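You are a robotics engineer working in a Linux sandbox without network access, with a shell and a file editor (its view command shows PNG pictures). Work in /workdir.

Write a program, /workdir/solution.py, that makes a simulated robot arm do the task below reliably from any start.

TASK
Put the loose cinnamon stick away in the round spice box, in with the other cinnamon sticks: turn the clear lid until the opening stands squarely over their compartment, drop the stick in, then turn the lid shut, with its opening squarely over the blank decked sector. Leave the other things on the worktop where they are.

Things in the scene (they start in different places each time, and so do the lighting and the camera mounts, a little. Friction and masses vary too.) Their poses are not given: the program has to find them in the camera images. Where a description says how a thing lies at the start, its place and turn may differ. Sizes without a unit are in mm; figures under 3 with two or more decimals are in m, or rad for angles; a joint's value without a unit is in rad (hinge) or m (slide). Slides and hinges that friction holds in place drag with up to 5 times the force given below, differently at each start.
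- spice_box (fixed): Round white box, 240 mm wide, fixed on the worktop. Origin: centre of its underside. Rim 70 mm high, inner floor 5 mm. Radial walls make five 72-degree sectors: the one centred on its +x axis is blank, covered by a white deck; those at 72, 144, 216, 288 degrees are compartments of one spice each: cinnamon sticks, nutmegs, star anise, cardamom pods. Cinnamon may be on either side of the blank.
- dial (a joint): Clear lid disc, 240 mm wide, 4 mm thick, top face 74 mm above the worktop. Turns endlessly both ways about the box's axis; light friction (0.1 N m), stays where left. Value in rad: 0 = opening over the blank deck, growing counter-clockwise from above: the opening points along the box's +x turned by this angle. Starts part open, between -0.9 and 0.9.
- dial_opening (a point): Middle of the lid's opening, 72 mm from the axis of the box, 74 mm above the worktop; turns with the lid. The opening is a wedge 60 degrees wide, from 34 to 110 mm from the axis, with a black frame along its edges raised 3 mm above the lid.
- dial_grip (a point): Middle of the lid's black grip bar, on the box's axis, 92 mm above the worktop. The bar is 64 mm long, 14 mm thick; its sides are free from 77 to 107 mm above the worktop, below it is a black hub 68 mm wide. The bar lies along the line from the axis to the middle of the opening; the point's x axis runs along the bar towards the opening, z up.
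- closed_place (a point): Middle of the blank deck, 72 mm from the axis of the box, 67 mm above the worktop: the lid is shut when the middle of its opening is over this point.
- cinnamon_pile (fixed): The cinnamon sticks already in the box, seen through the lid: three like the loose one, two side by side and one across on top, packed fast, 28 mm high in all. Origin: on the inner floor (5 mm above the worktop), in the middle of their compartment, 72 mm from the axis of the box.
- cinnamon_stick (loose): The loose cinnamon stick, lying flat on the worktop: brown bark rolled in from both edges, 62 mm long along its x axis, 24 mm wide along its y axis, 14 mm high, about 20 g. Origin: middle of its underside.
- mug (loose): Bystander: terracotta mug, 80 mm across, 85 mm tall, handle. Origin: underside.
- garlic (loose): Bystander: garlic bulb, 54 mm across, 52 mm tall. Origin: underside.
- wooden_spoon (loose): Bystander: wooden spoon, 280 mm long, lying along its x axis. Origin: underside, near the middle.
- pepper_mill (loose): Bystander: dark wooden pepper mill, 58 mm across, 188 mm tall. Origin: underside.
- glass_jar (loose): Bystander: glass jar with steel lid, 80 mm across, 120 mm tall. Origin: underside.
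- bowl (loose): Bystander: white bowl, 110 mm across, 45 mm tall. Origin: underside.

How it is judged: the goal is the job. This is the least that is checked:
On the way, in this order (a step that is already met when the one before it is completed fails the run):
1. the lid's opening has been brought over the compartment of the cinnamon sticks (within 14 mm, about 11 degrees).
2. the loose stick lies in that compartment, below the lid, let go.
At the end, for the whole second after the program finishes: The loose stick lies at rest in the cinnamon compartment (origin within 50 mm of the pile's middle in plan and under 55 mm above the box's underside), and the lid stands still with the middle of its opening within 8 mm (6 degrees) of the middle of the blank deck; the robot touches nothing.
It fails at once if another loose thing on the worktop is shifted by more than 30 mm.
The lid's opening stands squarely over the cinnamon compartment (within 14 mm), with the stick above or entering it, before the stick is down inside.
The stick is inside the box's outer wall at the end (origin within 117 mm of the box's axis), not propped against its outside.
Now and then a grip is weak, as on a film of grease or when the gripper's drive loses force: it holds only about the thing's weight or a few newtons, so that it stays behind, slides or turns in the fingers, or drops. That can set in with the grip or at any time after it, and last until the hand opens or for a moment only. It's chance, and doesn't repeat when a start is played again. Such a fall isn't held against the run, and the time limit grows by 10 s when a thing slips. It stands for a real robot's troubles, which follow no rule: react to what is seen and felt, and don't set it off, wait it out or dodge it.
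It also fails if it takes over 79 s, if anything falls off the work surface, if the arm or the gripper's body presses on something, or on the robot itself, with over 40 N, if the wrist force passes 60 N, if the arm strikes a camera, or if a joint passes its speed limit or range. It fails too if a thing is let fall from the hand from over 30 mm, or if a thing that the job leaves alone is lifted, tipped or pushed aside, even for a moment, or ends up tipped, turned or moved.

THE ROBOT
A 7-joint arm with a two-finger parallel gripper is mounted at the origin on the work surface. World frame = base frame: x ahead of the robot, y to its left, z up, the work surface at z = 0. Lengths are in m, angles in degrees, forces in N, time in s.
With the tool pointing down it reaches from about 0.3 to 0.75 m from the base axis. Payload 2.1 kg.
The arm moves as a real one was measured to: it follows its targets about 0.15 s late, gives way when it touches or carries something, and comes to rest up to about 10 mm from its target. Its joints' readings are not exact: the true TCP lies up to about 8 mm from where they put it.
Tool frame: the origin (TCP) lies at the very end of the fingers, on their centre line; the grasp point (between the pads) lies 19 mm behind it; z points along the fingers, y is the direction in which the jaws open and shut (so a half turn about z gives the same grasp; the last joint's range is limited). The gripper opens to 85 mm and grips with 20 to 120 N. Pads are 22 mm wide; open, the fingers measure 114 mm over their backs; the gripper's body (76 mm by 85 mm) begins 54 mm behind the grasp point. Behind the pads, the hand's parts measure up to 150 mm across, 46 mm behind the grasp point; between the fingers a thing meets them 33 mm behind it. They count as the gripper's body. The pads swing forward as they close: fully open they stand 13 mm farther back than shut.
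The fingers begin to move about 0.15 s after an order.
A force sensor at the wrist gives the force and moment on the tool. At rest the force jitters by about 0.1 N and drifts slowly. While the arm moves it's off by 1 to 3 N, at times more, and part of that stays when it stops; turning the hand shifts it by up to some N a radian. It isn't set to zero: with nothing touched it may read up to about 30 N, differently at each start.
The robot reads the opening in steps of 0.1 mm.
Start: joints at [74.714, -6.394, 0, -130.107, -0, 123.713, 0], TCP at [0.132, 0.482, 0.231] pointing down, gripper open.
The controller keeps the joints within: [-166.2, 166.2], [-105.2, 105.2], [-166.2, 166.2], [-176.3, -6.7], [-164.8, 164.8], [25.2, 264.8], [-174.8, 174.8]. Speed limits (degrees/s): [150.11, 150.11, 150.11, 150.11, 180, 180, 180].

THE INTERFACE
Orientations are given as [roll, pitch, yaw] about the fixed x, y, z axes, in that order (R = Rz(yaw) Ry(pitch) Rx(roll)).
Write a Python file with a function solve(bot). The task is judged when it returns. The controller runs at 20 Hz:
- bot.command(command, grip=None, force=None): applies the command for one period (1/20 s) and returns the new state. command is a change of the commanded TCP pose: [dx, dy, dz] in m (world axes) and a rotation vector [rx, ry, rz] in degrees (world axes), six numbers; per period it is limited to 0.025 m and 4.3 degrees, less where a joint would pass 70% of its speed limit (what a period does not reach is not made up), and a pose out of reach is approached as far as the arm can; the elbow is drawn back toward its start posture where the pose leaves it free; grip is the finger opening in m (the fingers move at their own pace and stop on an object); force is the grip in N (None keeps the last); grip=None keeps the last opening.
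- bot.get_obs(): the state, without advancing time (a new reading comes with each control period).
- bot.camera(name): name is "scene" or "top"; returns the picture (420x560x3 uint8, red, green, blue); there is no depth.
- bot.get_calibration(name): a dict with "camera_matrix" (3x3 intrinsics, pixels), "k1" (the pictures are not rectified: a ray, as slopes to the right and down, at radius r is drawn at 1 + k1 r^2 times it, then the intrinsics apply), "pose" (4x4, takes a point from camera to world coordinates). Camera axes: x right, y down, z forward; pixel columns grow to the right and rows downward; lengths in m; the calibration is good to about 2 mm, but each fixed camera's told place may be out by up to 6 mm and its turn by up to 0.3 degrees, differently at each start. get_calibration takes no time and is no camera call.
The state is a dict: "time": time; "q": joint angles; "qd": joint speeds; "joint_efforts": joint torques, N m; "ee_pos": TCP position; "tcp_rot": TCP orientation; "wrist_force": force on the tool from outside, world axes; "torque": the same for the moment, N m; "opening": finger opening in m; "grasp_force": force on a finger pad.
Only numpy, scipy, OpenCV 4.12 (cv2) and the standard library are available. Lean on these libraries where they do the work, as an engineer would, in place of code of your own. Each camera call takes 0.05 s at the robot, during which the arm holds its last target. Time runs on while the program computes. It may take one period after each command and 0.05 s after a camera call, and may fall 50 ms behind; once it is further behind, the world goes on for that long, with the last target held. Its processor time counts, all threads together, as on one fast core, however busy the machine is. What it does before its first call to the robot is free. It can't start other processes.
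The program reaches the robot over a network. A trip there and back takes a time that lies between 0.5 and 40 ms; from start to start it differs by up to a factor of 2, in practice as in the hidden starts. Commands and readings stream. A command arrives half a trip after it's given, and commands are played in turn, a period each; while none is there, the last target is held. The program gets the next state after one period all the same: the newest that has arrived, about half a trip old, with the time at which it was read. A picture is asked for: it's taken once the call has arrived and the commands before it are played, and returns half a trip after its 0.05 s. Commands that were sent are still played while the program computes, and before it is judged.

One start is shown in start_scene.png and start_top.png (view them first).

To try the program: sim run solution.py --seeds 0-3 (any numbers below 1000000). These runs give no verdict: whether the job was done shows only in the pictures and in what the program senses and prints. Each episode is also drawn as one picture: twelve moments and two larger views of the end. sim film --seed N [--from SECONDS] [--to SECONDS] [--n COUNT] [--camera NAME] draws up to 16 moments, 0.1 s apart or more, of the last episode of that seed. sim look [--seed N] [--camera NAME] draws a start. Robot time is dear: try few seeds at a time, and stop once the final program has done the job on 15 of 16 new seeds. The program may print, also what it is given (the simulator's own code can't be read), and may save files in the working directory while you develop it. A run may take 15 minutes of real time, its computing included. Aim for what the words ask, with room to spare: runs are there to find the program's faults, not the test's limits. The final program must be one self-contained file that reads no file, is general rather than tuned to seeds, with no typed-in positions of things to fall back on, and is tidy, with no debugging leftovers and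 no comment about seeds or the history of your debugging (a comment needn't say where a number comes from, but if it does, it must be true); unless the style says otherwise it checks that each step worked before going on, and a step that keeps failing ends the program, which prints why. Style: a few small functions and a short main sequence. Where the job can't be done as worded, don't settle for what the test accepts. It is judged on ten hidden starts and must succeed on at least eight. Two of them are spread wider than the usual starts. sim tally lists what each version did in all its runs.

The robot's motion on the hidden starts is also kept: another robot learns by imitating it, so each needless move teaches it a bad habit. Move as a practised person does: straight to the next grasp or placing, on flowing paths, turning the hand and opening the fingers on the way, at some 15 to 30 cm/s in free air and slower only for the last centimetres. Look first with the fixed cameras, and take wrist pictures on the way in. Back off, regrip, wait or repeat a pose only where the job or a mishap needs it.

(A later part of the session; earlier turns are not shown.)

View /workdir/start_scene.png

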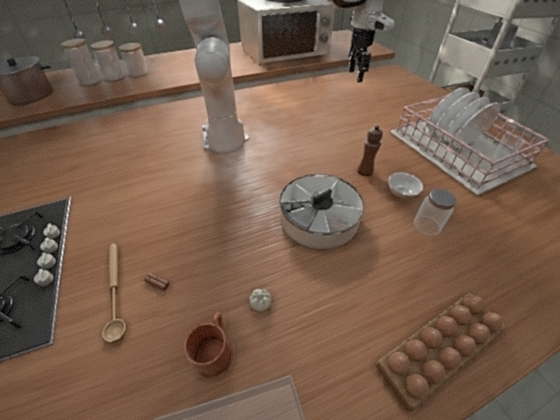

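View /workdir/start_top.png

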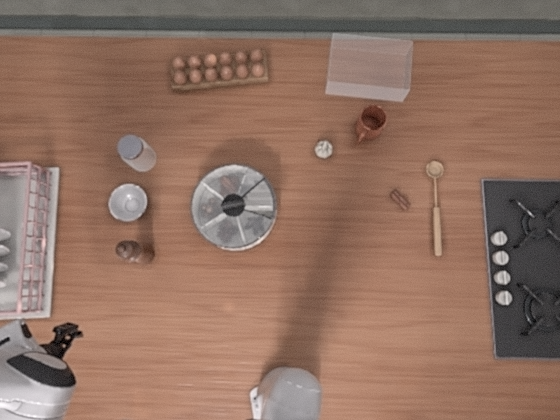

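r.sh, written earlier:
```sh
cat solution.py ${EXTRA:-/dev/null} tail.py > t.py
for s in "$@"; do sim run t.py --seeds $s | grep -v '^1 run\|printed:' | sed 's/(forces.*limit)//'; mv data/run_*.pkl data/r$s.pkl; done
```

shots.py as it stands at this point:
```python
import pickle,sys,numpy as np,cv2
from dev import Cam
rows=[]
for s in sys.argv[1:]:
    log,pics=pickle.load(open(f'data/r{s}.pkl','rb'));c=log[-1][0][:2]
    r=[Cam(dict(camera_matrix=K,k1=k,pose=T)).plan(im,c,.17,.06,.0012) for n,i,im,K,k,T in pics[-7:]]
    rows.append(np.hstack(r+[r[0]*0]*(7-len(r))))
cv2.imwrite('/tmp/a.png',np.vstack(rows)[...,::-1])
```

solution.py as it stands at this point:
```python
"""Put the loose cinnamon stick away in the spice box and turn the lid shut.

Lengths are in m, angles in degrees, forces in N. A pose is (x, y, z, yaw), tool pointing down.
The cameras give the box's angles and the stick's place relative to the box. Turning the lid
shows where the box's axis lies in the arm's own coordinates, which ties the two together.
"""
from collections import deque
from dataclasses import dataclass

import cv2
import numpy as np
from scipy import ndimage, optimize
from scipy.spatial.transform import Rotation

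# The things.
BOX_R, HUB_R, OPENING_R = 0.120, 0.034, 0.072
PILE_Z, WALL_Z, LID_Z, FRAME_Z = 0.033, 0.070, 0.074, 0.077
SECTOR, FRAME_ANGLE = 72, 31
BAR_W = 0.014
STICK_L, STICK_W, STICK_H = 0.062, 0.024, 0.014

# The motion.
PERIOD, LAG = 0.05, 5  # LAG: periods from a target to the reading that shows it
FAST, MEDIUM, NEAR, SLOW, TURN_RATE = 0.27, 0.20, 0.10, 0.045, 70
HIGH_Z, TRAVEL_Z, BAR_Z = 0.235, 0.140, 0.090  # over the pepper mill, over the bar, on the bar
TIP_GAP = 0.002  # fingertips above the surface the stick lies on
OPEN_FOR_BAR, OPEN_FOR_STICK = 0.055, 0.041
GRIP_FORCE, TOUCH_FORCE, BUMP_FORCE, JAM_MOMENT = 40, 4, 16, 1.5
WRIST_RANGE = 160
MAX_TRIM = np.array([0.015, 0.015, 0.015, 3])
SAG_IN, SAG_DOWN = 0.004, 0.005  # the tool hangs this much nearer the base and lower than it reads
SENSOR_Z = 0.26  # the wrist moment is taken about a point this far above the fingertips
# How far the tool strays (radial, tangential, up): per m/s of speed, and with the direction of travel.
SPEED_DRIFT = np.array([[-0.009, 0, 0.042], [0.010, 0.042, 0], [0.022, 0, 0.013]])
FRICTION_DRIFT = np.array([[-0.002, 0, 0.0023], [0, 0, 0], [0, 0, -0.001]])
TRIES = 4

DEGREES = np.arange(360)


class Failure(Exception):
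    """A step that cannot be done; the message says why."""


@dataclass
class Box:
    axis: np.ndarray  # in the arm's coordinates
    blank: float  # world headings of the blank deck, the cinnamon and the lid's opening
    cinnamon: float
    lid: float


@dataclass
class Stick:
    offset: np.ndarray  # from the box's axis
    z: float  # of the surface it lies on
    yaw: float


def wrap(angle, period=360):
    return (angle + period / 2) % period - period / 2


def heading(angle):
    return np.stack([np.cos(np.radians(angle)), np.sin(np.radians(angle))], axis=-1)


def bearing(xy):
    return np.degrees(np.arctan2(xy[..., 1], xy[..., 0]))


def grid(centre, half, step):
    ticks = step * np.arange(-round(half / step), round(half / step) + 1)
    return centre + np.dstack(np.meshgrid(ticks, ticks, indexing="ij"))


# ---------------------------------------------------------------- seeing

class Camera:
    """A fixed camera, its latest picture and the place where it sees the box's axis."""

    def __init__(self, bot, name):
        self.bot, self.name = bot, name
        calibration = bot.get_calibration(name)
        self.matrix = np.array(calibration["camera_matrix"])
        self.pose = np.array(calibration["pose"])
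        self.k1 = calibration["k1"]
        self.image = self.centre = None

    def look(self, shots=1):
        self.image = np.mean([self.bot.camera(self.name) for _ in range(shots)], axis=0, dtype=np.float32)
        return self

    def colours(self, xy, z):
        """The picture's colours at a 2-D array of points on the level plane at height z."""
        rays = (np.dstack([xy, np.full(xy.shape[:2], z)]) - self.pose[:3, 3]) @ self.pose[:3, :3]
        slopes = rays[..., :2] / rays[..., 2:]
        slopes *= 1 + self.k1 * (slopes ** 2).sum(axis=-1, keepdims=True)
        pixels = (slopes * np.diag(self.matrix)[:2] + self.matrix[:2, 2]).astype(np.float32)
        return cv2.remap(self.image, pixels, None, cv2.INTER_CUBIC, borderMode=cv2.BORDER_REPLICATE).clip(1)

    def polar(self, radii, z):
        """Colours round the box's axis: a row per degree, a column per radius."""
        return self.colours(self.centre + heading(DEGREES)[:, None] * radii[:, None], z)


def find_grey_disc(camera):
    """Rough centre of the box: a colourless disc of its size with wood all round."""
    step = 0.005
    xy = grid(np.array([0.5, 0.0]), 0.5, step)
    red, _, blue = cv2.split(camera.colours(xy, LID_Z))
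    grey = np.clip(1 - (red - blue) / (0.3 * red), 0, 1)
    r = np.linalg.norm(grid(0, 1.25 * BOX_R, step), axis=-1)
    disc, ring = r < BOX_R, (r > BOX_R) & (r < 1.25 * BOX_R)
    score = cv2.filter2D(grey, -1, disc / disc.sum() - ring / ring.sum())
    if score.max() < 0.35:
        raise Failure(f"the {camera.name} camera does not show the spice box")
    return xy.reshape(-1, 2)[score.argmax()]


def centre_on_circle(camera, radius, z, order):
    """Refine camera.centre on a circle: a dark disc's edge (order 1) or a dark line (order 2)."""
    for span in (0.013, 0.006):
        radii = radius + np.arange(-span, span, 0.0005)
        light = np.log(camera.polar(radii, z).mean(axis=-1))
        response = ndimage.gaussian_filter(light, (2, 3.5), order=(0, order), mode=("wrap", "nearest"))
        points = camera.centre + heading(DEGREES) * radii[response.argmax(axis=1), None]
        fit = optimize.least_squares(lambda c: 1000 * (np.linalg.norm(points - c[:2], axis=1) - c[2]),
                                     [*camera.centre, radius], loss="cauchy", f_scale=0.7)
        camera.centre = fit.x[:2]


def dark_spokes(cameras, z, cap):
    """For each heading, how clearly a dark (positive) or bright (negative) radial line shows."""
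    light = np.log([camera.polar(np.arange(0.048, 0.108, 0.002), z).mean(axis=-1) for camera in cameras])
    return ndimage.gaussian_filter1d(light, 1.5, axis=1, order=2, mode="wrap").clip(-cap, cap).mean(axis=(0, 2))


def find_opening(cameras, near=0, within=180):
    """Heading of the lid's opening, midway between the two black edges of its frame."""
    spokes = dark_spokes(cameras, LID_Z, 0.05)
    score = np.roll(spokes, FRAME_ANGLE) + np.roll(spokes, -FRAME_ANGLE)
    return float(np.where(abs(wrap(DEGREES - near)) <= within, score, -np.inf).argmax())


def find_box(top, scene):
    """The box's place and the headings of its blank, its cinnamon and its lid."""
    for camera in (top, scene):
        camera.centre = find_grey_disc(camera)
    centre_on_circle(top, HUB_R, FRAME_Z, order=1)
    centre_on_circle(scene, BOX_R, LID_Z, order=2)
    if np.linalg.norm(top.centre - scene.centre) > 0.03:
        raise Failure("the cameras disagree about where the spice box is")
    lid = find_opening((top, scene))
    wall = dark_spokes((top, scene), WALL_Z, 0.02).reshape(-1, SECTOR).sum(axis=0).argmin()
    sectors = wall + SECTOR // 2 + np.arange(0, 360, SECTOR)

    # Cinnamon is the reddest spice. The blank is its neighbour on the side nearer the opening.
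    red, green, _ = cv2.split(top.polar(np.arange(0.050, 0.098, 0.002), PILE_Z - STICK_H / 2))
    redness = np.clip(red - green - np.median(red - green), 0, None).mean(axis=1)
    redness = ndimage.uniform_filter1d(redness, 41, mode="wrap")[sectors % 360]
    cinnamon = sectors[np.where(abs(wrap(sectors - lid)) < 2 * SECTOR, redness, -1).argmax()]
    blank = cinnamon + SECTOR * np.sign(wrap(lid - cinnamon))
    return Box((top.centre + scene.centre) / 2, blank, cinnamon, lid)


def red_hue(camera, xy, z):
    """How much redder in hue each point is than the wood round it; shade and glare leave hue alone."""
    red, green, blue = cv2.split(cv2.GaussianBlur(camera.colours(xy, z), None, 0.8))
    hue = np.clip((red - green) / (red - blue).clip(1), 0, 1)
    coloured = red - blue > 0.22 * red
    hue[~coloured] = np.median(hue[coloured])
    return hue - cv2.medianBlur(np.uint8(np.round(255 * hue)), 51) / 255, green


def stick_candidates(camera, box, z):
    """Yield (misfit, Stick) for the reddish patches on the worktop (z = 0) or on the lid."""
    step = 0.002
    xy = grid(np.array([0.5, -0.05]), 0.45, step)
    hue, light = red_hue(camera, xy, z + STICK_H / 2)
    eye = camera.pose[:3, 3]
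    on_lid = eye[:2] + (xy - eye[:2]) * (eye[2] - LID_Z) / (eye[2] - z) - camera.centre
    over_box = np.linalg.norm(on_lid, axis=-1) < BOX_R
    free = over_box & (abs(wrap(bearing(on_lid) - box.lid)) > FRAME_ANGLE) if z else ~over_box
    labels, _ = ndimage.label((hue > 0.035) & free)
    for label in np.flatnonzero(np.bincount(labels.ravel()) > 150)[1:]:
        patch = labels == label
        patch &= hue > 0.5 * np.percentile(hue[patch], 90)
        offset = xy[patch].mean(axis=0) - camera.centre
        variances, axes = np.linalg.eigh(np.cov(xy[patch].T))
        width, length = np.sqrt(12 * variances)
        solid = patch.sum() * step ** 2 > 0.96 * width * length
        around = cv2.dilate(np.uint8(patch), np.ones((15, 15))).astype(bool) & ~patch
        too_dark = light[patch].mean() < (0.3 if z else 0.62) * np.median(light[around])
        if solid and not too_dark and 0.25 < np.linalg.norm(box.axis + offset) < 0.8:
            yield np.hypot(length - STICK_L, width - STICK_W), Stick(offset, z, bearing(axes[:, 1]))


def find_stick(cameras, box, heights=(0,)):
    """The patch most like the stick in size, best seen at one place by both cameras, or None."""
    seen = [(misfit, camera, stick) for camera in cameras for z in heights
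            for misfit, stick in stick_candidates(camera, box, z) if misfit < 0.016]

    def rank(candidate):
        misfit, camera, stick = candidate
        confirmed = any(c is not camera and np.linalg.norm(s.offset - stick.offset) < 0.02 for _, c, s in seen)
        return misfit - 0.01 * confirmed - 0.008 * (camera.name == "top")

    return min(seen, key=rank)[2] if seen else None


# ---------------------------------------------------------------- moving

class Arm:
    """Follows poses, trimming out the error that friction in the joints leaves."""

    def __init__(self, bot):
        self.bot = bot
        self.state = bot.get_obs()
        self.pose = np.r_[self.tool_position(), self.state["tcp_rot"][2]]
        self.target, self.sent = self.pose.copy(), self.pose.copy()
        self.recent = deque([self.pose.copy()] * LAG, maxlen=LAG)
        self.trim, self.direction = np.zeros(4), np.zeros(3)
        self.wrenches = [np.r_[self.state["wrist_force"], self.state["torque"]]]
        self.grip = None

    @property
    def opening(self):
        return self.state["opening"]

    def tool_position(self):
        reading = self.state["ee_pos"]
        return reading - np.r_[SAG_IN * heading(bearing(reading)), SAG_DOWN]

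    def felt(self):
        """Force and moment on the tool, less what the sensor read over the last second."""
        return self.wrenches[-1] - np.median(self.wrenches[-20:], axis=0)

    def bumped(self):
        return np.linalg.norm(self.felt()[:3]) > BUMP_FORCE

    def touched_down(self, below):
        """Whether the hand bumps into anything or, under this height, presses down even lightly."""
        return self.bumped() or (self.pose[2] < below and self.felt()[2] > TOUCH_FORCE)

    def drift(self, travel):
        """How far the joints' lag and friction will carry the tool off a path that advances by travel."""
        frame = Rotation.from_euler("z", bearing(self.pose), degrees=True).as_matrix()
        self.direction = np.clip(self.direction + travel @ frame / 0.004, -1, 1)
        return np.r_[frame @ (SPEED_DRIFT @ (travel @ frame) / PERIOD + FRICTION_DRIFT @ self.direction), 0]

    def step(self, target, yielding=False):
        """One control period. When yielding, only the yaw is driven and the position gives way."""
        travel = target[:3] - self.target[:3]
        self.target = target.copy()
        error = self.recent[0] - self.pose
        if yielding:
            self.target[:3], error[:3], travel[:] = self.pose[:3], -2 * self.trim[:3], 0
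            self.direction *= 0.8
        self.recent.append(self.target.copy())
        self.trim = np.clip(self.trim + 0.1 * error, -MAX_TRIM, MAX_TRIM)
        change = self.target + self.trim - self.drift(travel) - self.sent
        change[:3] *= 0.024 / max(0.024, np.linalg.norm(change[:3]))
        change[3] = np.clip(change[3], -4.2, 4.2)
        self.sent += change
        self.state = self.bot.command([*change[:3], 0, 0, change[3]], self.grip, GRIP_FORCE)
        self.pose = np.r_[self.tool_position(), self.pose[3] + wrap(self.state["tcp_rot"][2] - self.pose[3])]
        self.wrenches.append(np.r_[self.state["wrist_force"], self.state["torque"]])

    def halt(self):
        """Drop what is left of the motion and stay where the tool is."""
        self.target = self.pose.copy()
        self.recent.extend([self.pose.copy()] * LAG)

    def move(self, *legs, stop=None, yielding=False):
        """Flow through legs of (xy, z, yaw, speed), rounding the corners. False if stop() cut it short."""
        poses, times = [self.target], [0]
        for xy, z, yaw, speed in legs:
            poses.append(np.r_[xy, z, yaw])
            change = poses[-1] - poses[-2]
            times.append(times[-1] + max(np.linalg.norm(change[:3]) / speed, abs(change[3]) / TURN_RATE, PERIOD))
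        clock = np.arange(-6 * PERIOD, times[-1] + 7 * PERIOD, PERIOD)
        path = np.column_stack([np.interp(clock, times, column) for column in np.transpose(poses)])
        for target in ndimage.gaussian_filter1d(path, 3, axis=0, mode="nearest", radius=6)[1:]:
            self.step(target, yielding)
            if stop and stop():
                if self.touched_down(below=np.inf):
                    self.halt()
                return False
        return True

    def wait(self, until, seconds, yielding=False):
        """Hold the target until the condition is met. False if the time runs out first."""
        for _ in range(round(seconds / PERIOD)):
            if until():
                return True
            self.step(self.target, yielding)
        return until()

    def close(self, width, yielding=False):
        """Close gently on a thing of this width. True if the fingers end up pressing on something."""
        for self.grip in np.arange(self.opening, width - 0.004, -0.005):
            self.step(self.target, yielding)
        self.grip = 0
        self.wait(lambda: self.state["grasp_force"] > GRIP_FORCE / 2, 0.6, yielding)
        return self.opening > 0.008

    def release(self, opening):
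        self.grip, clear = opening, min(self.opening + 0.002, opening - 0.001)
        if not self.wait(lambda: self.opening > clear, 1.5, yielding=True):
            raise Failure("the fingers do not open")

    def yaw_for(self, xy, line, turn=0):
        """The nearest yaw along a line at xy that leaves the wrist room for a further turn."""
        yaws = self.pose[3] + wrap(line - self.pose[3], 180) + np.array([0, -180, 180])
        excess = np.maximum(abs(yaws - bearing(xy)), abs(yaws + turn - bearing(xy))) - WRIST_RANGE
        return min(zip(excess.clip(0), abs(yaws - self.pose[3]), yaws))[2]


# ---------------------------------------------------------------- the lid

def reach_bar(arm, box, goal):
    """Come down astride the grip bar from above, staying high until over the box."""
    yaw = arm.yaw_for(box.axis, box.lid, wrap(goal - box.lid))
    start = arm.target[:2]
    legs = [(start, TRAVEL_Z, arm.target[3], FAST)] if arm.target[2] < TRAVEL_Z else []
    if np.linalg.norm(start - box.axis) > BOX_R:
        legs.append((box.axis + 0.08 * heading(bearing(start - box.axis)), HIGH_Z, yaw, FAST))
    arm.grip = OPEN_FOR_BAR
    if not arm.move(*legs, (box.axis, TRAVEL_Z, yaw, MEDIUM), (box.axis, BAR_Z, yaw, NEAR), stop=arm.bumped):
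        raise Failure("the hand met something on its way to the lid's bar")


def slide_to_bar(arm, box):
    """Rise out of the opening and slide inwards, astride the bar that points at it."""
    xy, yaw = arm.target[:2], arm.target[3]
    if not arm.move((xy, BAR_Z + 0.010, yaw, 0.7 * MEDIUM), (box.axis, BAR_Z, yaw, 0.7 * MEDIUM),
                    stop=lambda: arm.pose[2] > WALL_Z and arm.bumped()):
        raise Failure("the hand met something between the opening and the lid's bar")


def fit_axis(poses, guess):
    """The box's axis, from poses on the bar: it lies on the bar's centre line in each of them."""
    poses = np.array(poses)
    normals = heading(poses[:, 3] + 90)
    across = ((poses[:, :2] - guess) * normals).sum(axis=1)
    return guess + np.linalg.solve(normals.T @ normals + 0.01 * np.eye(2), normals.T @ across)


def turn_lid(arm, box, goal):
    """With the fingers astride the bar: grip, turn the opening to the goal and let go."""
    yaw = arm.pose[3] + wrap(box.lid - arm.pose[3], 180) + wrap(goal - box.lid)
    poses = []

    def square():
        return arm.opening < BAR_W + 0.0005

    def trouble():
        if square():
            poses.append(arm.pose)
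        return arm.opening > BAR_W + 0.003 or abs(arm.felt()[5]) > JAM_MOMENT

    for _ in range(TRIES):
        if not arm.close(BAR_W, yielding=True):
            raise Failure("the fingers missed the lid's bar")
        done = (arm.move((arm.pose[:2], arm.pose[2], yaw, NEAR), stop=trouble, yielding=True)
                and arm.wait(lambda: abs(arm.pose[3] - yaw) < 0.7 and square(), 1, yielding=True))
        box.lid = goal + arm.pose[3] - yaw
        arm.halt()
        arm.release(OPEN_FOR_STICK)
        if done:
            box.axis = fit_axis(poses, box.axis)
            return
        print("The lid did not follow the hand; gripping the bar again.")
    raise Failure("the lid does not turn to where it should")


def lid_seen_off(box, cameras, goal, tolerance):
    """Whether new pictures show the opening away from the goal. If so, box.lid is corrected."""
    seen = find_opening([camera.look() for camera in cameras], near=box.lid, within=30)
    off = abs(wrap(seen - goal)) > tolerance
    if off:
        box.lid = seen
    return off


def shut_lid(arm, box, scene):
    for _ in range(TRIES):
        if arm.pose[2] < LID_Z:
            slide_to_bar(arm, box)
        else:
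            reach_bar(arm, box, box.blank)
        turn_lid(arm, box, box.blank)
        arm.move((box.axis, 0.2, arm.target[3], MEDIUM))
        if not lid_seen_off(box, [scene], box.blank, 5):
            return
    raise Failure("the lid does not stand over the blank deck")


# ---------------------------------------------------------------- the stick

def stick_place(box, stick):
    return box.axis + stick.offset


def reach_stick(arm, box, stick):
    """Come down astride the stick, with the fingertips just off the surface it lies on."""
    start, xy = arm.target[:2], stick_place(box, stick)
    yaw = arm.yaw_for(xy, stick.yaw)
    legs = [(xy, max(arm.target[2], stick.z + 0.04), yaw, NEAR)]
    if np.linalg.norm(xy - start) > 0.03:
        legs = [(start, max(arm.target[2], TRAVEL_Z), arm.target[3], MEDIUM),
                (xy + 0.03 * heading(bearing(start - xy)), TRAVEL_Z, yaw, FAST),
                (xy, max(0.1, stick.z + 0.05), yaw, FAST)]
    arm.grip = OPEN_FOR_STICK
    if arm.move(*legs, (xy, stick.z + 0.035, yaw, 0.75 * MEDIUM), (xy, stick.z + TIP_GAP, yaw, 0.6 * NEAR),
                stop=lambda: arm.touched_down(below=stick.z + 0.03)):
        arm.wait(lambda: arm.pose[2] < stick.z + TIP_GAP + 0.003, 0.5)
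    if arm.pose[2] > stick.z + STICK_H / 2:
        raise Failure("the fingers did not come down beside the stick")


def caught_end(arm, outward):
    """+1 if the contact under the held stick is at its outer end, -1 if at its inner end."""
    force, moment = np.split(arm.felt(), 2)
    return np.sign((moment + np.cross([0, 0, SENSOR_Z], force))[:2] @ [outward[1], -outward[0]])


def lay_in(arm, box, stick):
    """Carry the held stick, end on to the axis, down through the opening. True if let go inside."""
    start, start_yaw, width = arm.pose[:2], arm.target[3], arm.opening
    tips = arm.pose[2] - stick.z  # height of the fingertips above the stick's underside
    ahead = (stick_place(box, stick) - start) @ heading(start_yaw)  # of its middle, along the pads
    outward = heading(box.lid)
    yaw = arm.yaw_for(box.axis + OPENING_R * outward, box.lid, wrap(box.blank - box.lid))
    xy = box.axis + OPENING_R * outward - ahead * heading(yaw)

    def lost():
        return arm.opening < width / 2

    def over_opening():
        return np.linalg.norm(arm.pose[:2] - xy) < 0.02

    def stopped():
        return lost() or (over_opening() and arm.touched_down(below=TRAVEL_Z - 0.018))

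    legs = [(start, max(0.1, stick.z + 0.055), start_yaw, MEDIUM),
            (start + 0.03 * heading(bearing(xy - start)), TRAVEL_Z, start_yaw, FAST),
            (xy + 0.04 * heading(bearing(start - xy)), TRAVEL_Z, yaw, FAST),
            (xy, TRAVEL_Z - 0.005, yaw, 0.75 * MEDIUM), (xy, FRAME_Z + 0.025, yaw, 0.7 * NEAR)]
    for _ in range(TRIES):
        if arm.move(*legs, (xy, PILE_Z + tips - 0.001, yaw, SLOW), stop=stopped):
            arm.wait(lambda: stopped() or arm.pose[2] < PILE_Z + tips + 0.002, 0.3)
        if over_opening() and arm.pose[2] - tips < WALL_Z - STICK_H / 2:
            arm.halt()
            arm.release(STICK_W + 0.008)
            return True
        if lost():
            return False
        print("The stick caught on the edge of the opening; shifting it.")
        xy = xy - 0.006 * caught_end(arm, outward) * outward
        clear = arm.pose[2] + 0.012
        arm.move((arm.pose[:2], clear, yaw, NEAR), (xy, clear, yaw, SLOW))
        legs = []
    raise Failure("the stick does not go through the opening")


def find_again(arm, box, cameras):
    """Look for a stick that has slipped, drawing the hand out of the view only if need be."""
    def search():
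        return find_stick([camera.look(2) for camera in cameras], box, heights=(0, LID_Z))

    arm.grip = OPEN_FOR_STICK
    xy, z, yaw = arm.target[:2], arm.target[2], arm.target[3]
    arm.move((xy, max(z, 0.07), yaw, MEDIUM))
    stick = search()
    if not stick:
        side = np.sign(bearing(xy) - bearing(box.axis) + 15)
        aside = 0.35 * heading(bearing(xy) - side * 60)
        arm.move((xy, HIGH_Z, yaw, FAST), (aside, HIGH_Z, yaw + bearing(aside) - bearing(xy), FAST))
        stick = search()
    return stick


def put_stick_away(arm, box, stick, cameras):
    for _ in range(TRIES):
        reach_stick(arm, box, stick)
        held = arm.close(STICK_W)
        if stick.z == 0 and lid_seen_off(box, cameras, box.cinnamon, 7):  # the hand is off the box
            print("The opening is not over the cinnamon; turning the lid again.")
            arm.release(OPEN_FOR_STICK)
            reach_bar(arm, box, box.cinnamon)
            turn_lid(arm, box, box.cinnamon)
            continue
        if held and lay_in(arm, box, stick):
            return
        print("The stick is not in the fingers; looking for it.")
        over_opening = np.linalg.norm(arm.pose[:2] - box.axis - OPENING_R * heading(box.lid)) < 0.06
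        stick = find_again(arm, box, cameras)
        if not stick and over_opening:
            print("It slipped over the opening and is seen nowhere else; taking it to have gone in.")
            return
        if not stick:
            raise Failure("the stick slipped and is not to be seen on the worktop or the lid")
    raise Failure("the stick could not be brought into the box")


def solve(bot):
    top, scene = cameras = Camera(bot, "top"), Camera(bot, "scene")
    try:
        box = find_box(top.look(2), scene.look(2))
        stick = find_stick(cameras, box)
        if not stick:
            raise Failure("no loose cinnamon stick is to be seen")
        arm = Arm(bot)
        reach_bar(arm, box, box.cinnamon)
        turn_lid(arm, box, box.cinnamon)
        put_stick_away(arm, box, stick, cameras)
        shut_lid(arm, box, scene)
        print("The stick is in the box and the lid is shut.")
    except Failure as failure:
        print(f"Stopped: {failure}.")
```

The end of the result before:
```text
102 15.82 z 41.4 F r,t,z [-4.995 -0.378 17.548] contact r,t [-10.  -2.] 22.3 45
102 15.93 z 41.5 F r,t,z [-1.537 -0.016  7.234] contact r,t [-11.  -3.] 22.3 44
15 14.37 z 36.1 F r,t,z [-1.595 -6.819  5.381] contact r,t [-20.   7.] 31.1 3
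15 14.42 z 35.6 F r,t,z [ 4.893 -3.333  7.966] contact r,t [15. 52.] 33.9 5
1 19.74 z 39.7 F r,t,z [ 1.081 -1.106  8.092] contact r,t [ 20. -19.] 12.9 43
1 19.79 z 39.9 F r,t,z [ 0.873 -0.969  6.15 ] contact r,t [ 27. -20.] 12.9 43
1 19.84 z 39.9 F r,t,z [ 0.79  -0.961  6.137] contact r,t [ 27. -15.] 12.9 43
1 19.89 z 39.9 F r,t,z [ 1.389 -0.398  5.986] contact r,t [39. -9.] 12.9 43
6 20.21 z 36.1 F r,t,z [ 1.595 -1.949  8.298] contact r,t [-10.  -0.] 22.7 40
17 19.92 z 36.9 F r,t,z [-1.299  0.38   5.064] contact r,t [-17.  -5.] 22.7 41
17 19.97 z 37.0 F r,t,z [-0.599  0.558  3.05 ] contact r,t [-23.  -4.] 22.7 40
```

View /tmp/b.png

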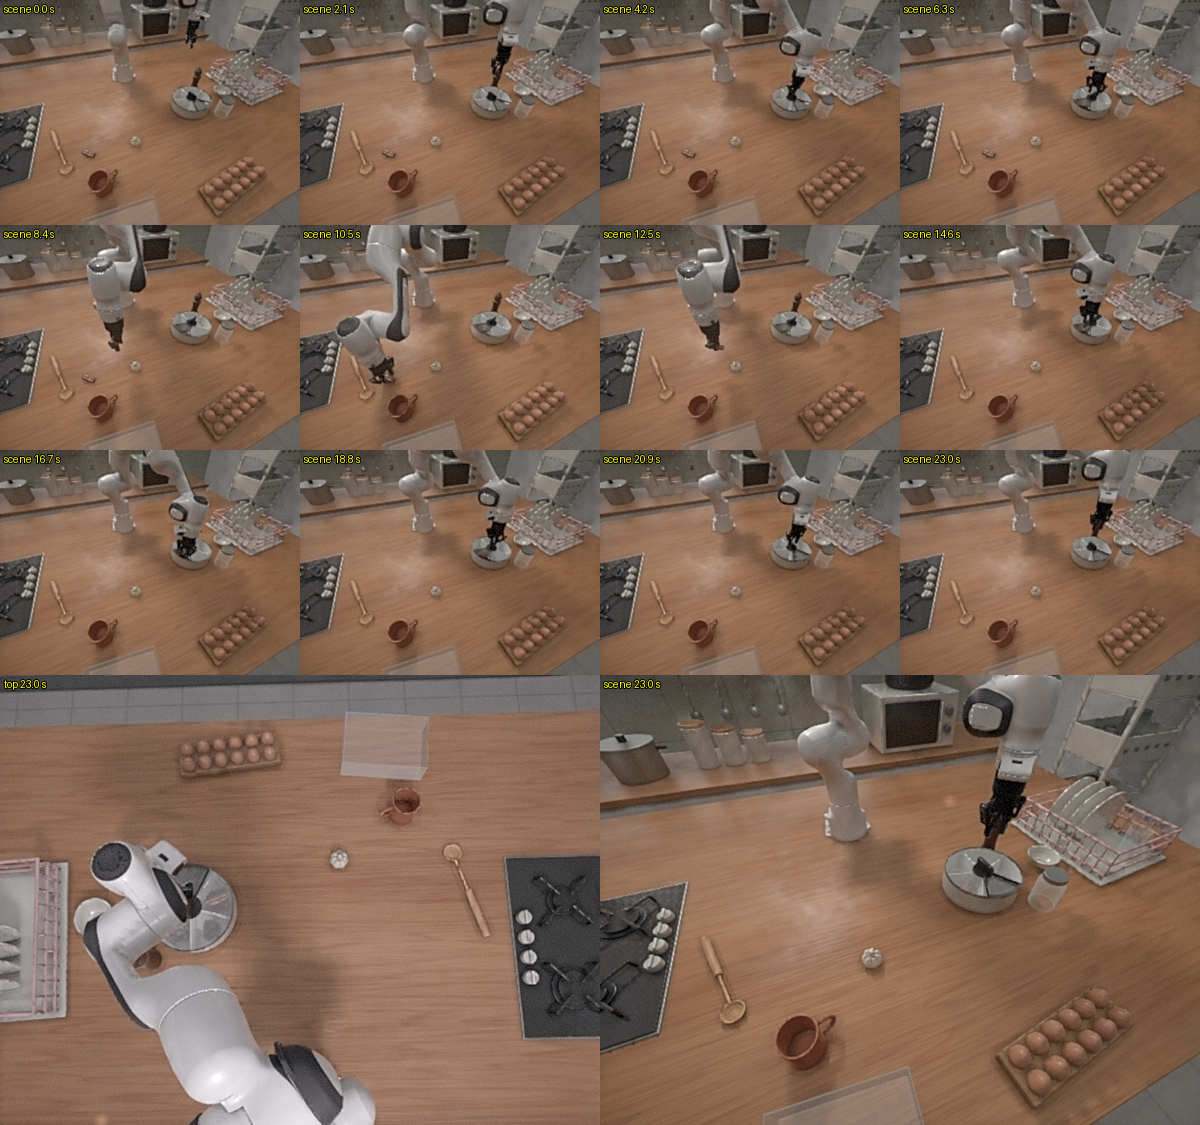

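```bash
cd /workdir; python3 - <<'E'
s=open('solution.py').read()
def rep(a,b):
    global s
    assert a in s,a
    s=s.replace(a,b)
rep('''        for self.grip in np.arange(self.opening, width - 0.004, -0.005):
''','''        for opening in np.arange(self.opening, width - 0.004, -0.005):
            self.grip = opening
''')
rep('''    def release(self, opening):
''','''    def release(self, opening):
        """Open the fingers; returns as soon as they are off the thing."""
''')
rep('''            raise Failure("the fingers missed the lid's bar")
''','''            raise Failure("the fingers missed the lid's bar")
        arm.wait(square, 0.4, yielding=True)
''')
rep('''        box.lid = goal + arm.pose[3] - yaw
''','''        poses += [arm.pose] if done else []
        box.lid = goal + arm.pose[3] - yaw
''') if False else None
rep('''        box.lid = goal + arm.pose[3] - yaw
        arm.halt()
        arm.release(OPEN_FOR_STICK)
        if done:
            box.axis = fit_axis(poses, box.axis)
            return
        print("The lid did not follow the hand; gripping the bar again.")
''','''        if done:
            box.lid = goal + arm.pose[3] - yaw
            box.axis = fit_axis([*poses, arm.pose], box.axis)
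        arm.halt()
        arm.release(OPEN_FOR_STICK)
        if done:
            return
        print("The lid did not follow the hand; gripping the bar again.")
        arm.wait(lambda: arm.opening > OPEN_FOR_STICK - 0.002, 0.5, yielding=True)
''')
rep('''    arm.move((xy, max(z, 0.07), yaw, MEDIUM))
''','''    near_box = np.linalg.norm(xy - box.axis) < BOX_R + STICK_L
    arm.move((xy, max(z, TRAVEL_Z if near_box else TRAVEL_Z / 2), yaw, MEDIUM))
''')
rep('''        side = np.sign(bearing(xy) - bearing(box.axis) + 15)
        aside = 0.35 * heading(bearing(xy) - side * 60)
''','''        aside = 0.35 * heading(bearing(xy) + (-60 if near_box else 60))
''')
rep('''def shut_lid(arm, box, scene):
''','''def shut_lid(arm, box, scene):
    """Turn the opening over the blank deck, lift the hand clear and check by eye."""
''')
rep('''def put_stick_away(arm, box, stick, cameras):
''','''def put_stick_away(arm, box, stick, cameras):
    """Pick the stick up and lay it in the open compartment, fetching it again if it slips."""
''')
rep("True if the fingers end up pressing on something.","True if something stays between the fingers.")
rep("# How far the tool strays","# How far the tool strays")
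open('solution.py','w').write(s)
E
cat > inj.py <<'E'

_st=Arm.step;_cnt=[0,None]
def _step2(self,t,y=False):
    if y and self.opening<.0145 and _cnt[1] is None:_cnt[1]=self.pose[3]
    if _cnt[0]==0 and _cnt[1] is not None and abs(self.pose[3]-_cnt[1])>20:_cnt[0]=1;print('PRY',self.pose)
    if _cnt[0]==1:
        if self.grip==OPEN_FOR_STICK:_cnt[0]=2
        else:self.grip=.024
    _st(self,t,y)
Arm.step=_step2
E
EXTRA=inj.py bash r.sh 13 | grep -v drawn; python3 -m pyflakes solution.py 2>/dev/null; awk 'length>115' solution.py
```

```text
seed 13: ran (24.33 s, 0.14 s of it while the program computed)
  peaks : {'wrist_N': 13.16, 'joint_speed': 0.44}
        0.0 find_opening 303.0
        0.0 find_box Box(axis=array([0.57 , 0.174]), blank=274.0, cinnamon=202, lid=303.0)
        0.0 find_stick Stick(offset=array([ 0.002, -0.439]), z=0, yaw=176.35090859826843)
    PRY [  0.566   0.18    0.085 101.099]
    The lid did not follow the hand; gripping the bar again.
        8.2 fit_axis [-3.  -1.6]
        8.4 turn_lid 0.5
       12.0 reach_stick [-0.7  2.5  4. ]
       12.5 find_opening 203.0
       17.7 lay_in [True, 'z', 34.2, array([-2.3,  0.6]), array([-0.1,  0.1]), array([0.2, 0.1]), ('F', array([0.7, 1.1, 1.4]))]
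       21.5 fit_axis [ 1.  -0.3]
       21.7 turn_lid -0.3
       22.9 find_opening 277.0
    The stick is in the box and the lid is shut.
```

```bash
cd /workdir; for r in 200-203 204-207 208-211 212-215; do sim run solution.py --seeds $r | grep -v 'printed:' | sed 's/(forces.*limit)//'; done
```

```text
seed 200: ran (22.28 s, 0.22 s of it while the program computed)
  peaks : {'wrist_N': 8.1, 'joint_speed': 0.52}
    The stick is in the box and the lid is shut.
seed 201: ran (23.67 s, 0.16 s of it while the program computed)
  peaks : {'wrist_N': 11.85, 'joint_speed': 0.41}
    The stick is in the box and the lid is shut.
seed 202: ran (22.05 s, 0.09 s of it while the program computed)
  peaks : {'wrist_N': 8.22, 'joint_speed': 0.42}
    The stick is in the box and the lid is shut.
seed 203: ran (22.52 s, 0.08 s of it while the program computed)
  peaks : {'wrist_N': 7.88, 'joint_speed': 0.48}
    The stick is in the box and the lid is shut.
seed 200 drawn, picture: /workdir/pics/film_67_200.png
seed 201 drawn, picture: /workdir/pics/film_67_201.png
seed 202 drawn, picture: /workdir/pics/film_67_202.png
seed 203 drawn, picture: /workdir/pics/film_67_203.png
4 run
seed 204: ran (22.45 s, 0.2 s of it while the program computed)
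  peaks : {'wrist_N': 8.44, 'joint_speed': 0.53}
    The stick is in the box and the lid is shut.
seed 205: ran (22.89 s, 0.12 s of it while the program computed)
  peaks : {'wrist_N': 9.88, 'joint_speed': 0.39}
    The stick is in the box and the lid is shut.
seed 206: ran (22.03 s, 0.1 s of it while the program computed)
  peaks : {'wrist_N': 8.37, 'joint_speed': 0.42}
    The stick is in the box and the lid is shut.
seed 207: ran (22.53 s, 0.07 s of it while the program computed)
  peaks : {'wrist_N': 11.26, 'joint_speed': 0.42}
    The lid did not follow the hand; gripping the bar again.
    The stick is in the box and the lid is shut.
seed 204 drawn, picture: /workdir/pics/film_71_204.png
seed 205 drawn, picture: /workdir/pics/film_71_205.png
seed 206 drawn, picture: /workdir/pics/film_71_206.png
seed 207 drawn, picture: /workdir/pics/film_71_207.png
4 run
seed 208: ran (21.96 s, 0.12 s of it while the program computed)
  peaks : {'wrist_N': 10.13, 'joint_speed': 0.41}
    The stick is in the box and the lid is shut.
seed 209: ran (21.69 s, 0.1 s of it while the program computed)
  peaks : {'wrist_N': 11.09, 'joint_speed': 0.4}
    The stick is in the box and the lid is shut.
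seed 210: ran (22.64 s, 0.14 s of it while the program computed)
  peaks : {'wrist_N': 12.86, 'joint_speed': 0.4}
    The stick is in the box and the lid is shut.
seed 211: ran (22.3 s, 0.14 s of it while the program computed)
  peaks : {'wrist_N': 8.25, 'joint_speed': 0.41}
    The stick is in the box and the lid is shut.
seed 208 drawn, picture: /workdir/pics/film_75_208.png
seed 209 drawn, picture: /workdir/pics/film_75_209.png
seed 210 drawn, picture: /workdir/pics/film_75_210.png
seed 211 drawn, picture: /workdir/pics/film_75_211.png
4 run
seed 212: ran (21.21 s, 0.1 s of it while the program computed)
  peaks : {'wrist_N': 9.32, 'joint_speed': 0.41}
    The stick is in the box and the lid is shut.
seed 213: ran (22.19 s, 0.17 s of it while the program computed)
  peaks : {'wrist_N': 12.64, 'joint_speed': 0.55}
    The stick is in the box and the lid is shut.
seed 214: ran (24.05 s, 0.1 s of it while the program computed)
  peaks : {'wrist_N': 8.36, 'joint_speed': 0.4}
    The stick is in the box and the lid is shut.
seed 215: ran (21.9 s, 0.22 s of it while the program computed)
  peaks : {'wrist_N': 8.57, 'joint_speed': 0.4}
    The stick is in the box and the lid is shut.
seed 212 drawn, picture: /workdir/pics/film_79_212.png
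seed 213 drawn, picture: /workdir/pics/film_79_213.png
seed 214 drawn, picture: /workdir/pics/film_79_214.png
seed 215 drawn, picture: /workdir/pics/film_79_215.png
4 run
```

```bash
cd /workdir; python3 - <<'E'
import cv2,glob,numpy as np
A=[];B=[]
for s in range(200,216):
    im=cv2.imread(glob.glob(f'pics/film_*_{s}.png')[0]);sc=im[675:,600:];f=sc.astype('f')
    g=np.clip(1-(f[...,2]-f[...,0])/(.3*f[...,2]+1),0,1);k=np.zeros((91,121),'f');cv2.ellipse(k,(60,45),(60,45),0,0,360,-1,-1);cv2.ellipse(k,(60,45),(45,33),0,0,360,1,-1)
    r=cv2.filter2D(g,-1,k)[160:300,270:430];y,x=np.unravel_index(r.argmax(),r.shape);y+=160;x+=270
    c=cv2.resize(sc[y-50:y+50,x-62:x+62],None,fx=3.8,fy=3.8,interpolation=cv2.INTER_CUBIC);cv2.putText(c,str(s),(5,25),0,.8,(255,255,255),2);A.append(c)
    first=cv2.resize(im[:225,:300],(480,360))[130:350,60:460];last=cv2.resize(im[450:675,900:],(480,360))[130:350,60:460];B.append(np.vstack([first,last,last[:6]*0]))
cv2.imwrite('/tmp/a.png',np.vstack([np.hstack(A[j:j+4]) for j in range(0,16,4)]));cv2.imwrite('/tmp/b.png',np.vstack([np.hstack(B[j:j+4]) for j in range(0,16,4)]))
E
sim tally solution.py
```

View /tmp/a.png

View /tmp/b.png

```text
versions 1-16: 47 runs
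version 17, t.py: 1 runs, on seeds 6; peak wrist force 10 N, highest fall 105 mm, largest shift of a thing to be left alone 0 mm
version 18, t.py: 1 runs, on seeds 1; peak wrist force 11 N, highest fall 49 mm, largest shift of a thing to be left alone 0 mm
version 19, t.py: 1 runs, on seeds 9; peak wrist force 32 N, highest fall 0 mm, largest shift of a thing to be left alone 0 mm
version 20, t.py: 1 runs, on seeds 9; peak wrist force 11 N, highest fall 41 mm, largest shift of a thing to be left alone 0 mm
version 21, t.py: 1 runs, on seeds 4; peak wrist force 12 N, highest fall 48 mm, largest shift of a thing to be left alone 0 mm
version 22, t.py: 1 runs, on seeds 14; peak wrist force 11 N, highest fall 31 mm, largest shift of a thing to be left alone 0 mm
version 23, t.py: 1 runs, on seeds 0; peak wrist force 10 N, highest fall 50 mm, largest shift of a thing to be left alone 0 mm
version 24, t.py: 1 runs, on seeds 17; peak wrist force 7 N, highest fall 41 mm, largest shift of a thing to be left alone 0 mm
version 25, t.py: 1 runs, on seeds 12; peak wrist force 10 N, highest fall 32 mm, largest shift of a thing to be left alone 0 mm
version 26, t.py: 6 runs, on seeds 100-105; peak wrist force 11 N, highest fall 0 mm, largest shift of a thing to be left alone 0 mm
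version 27, t.py: 1 runs, on seeds 13; peak wrist force 13 N, highest fall 0 mm, largest shift of a thing to be left alone 0 mm
version 28, solution.py as it stands: 16 runs, on seeds 200-215; peak wrist force 13 N, highest fall 0 mm, largest shift of a thing to be left alone 0 mm
```

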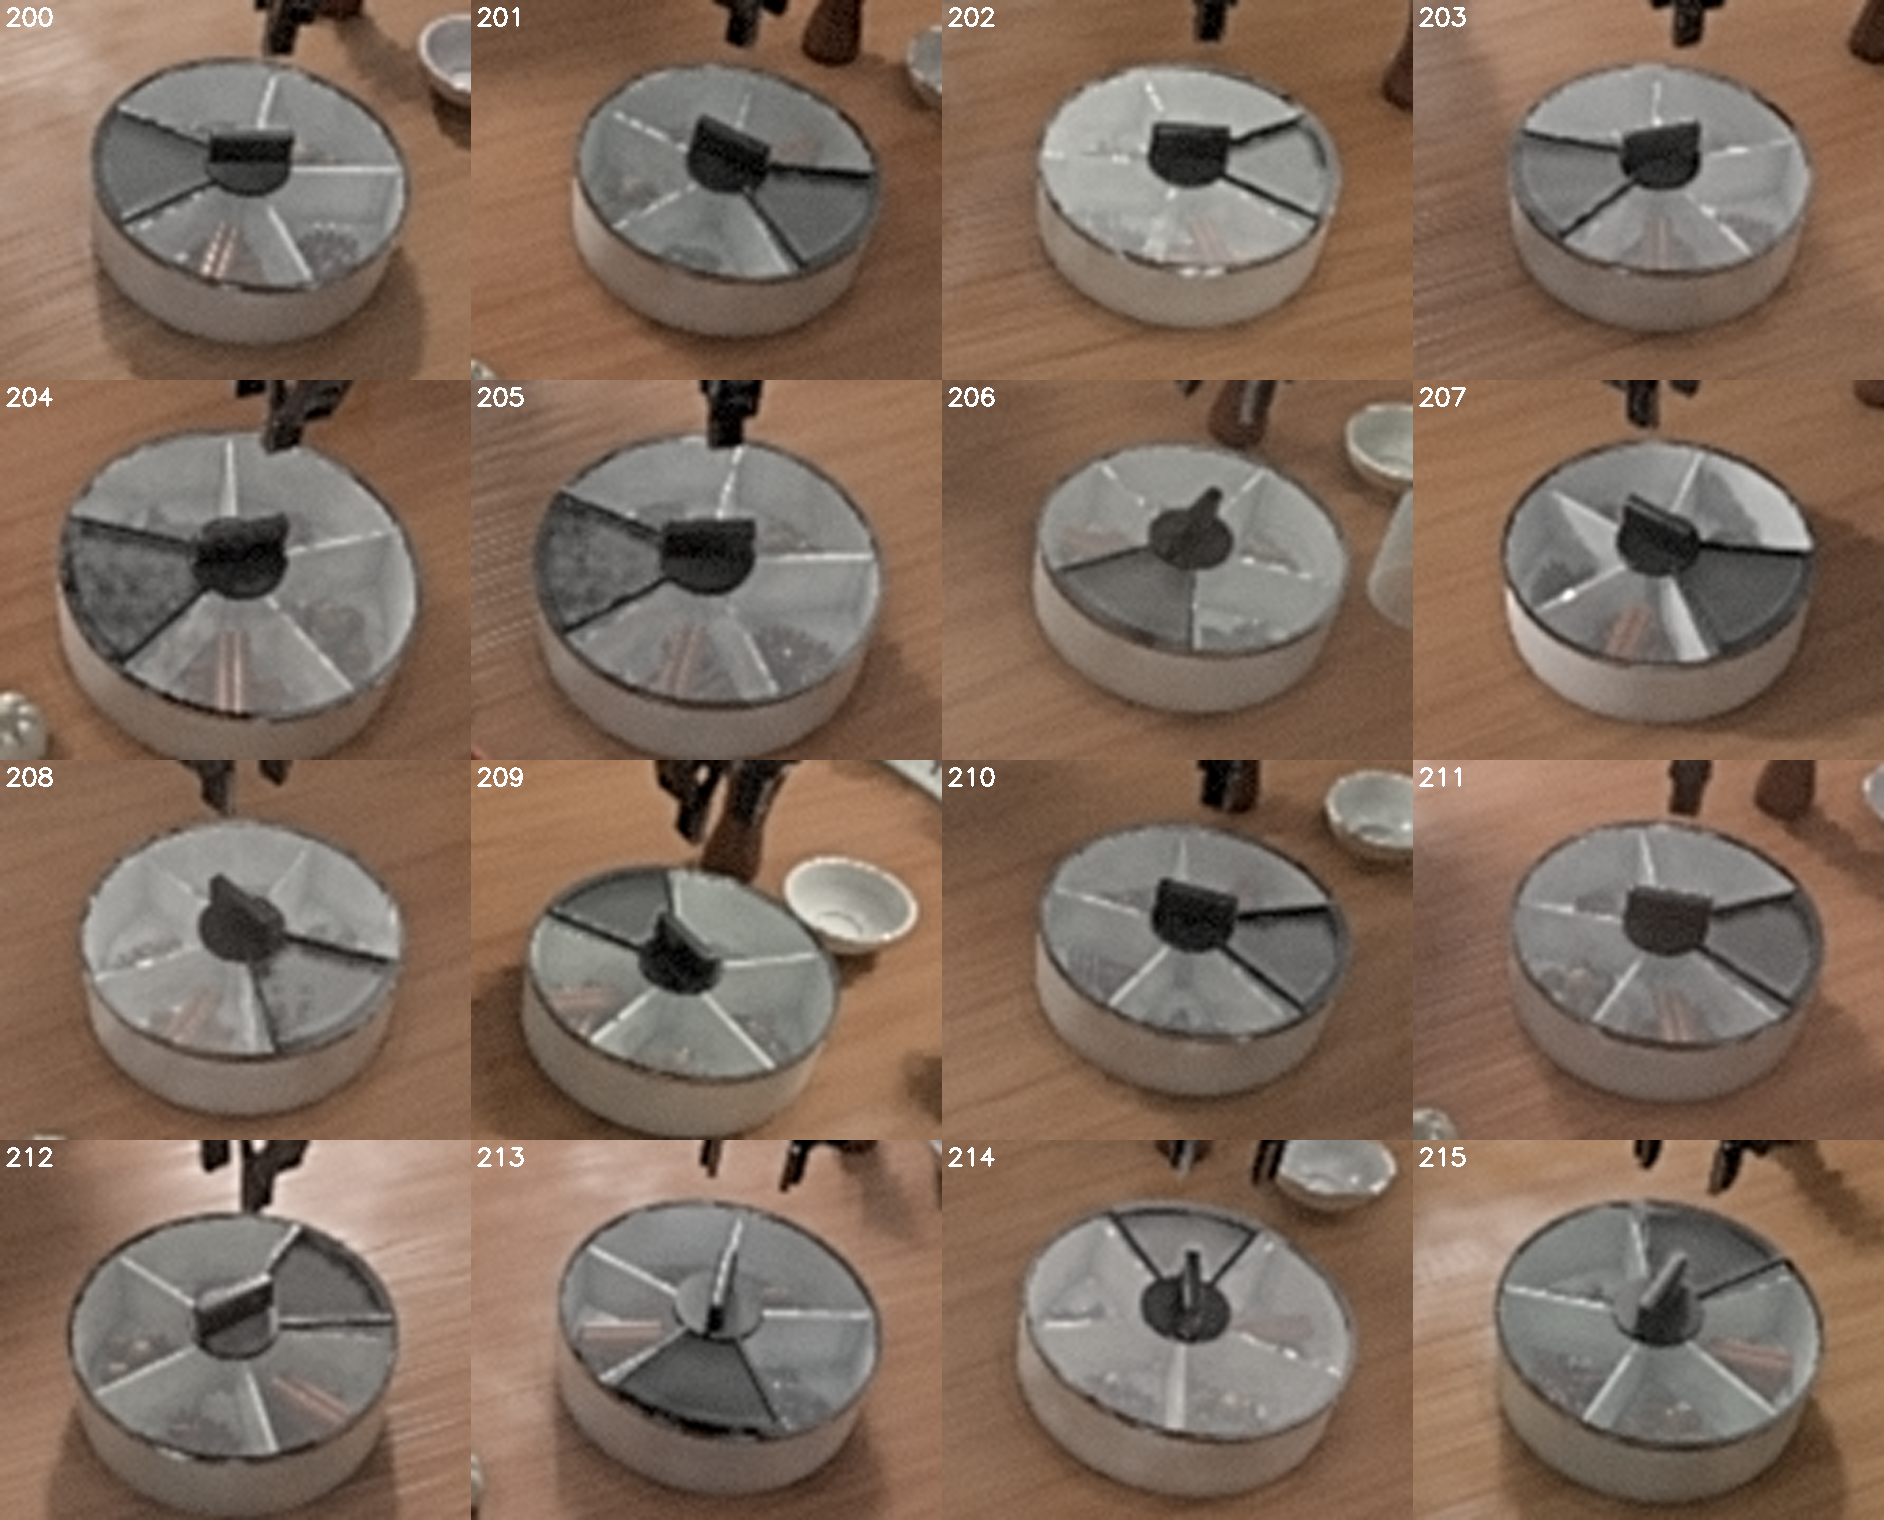

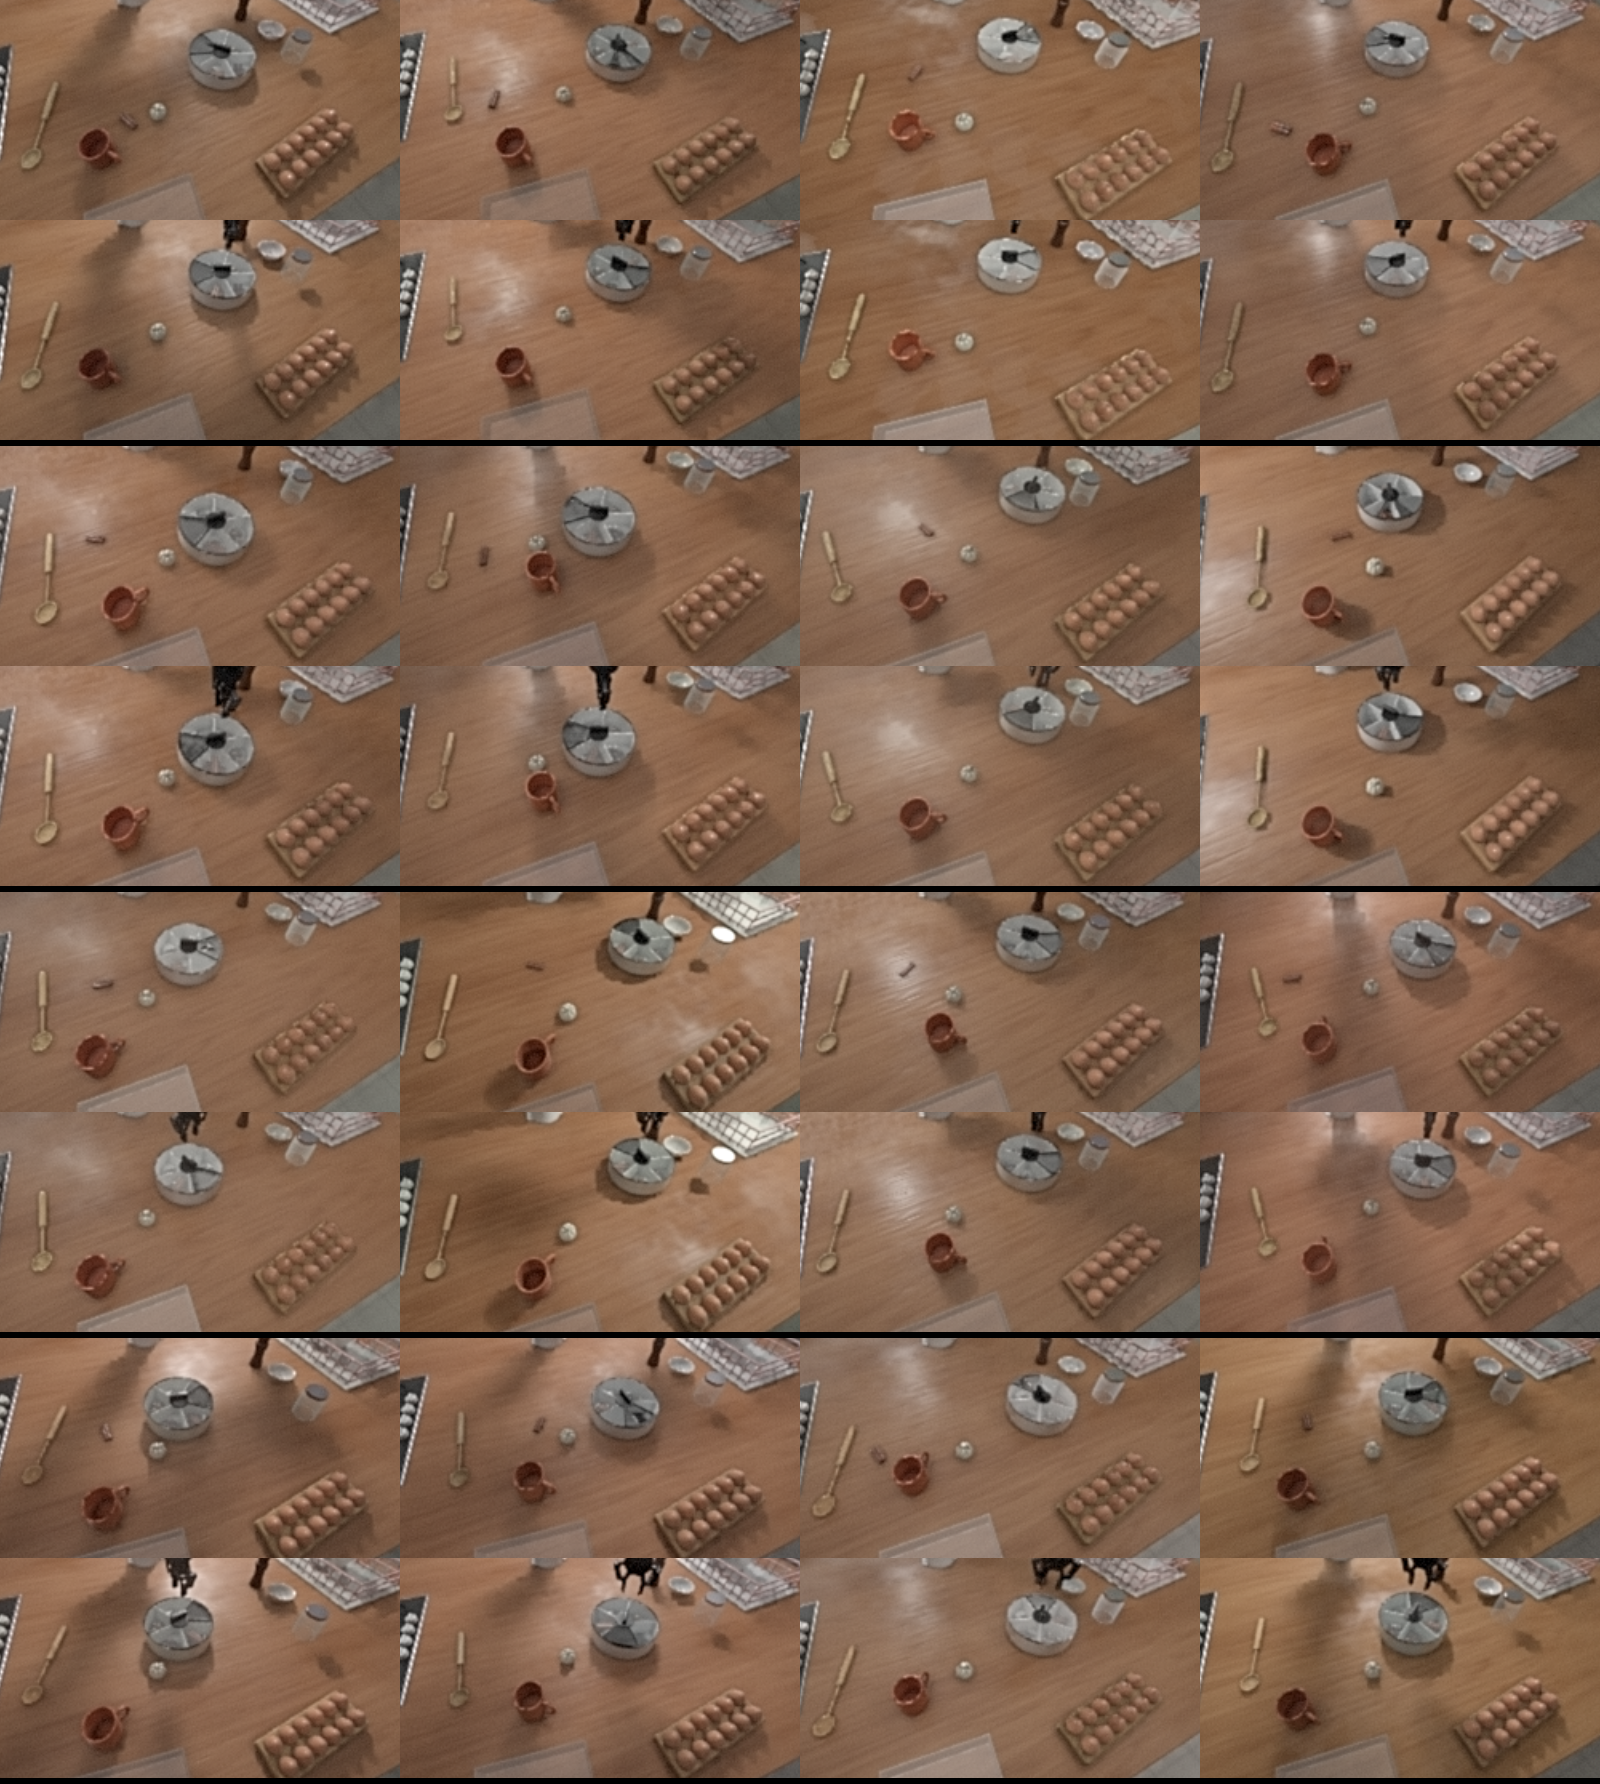

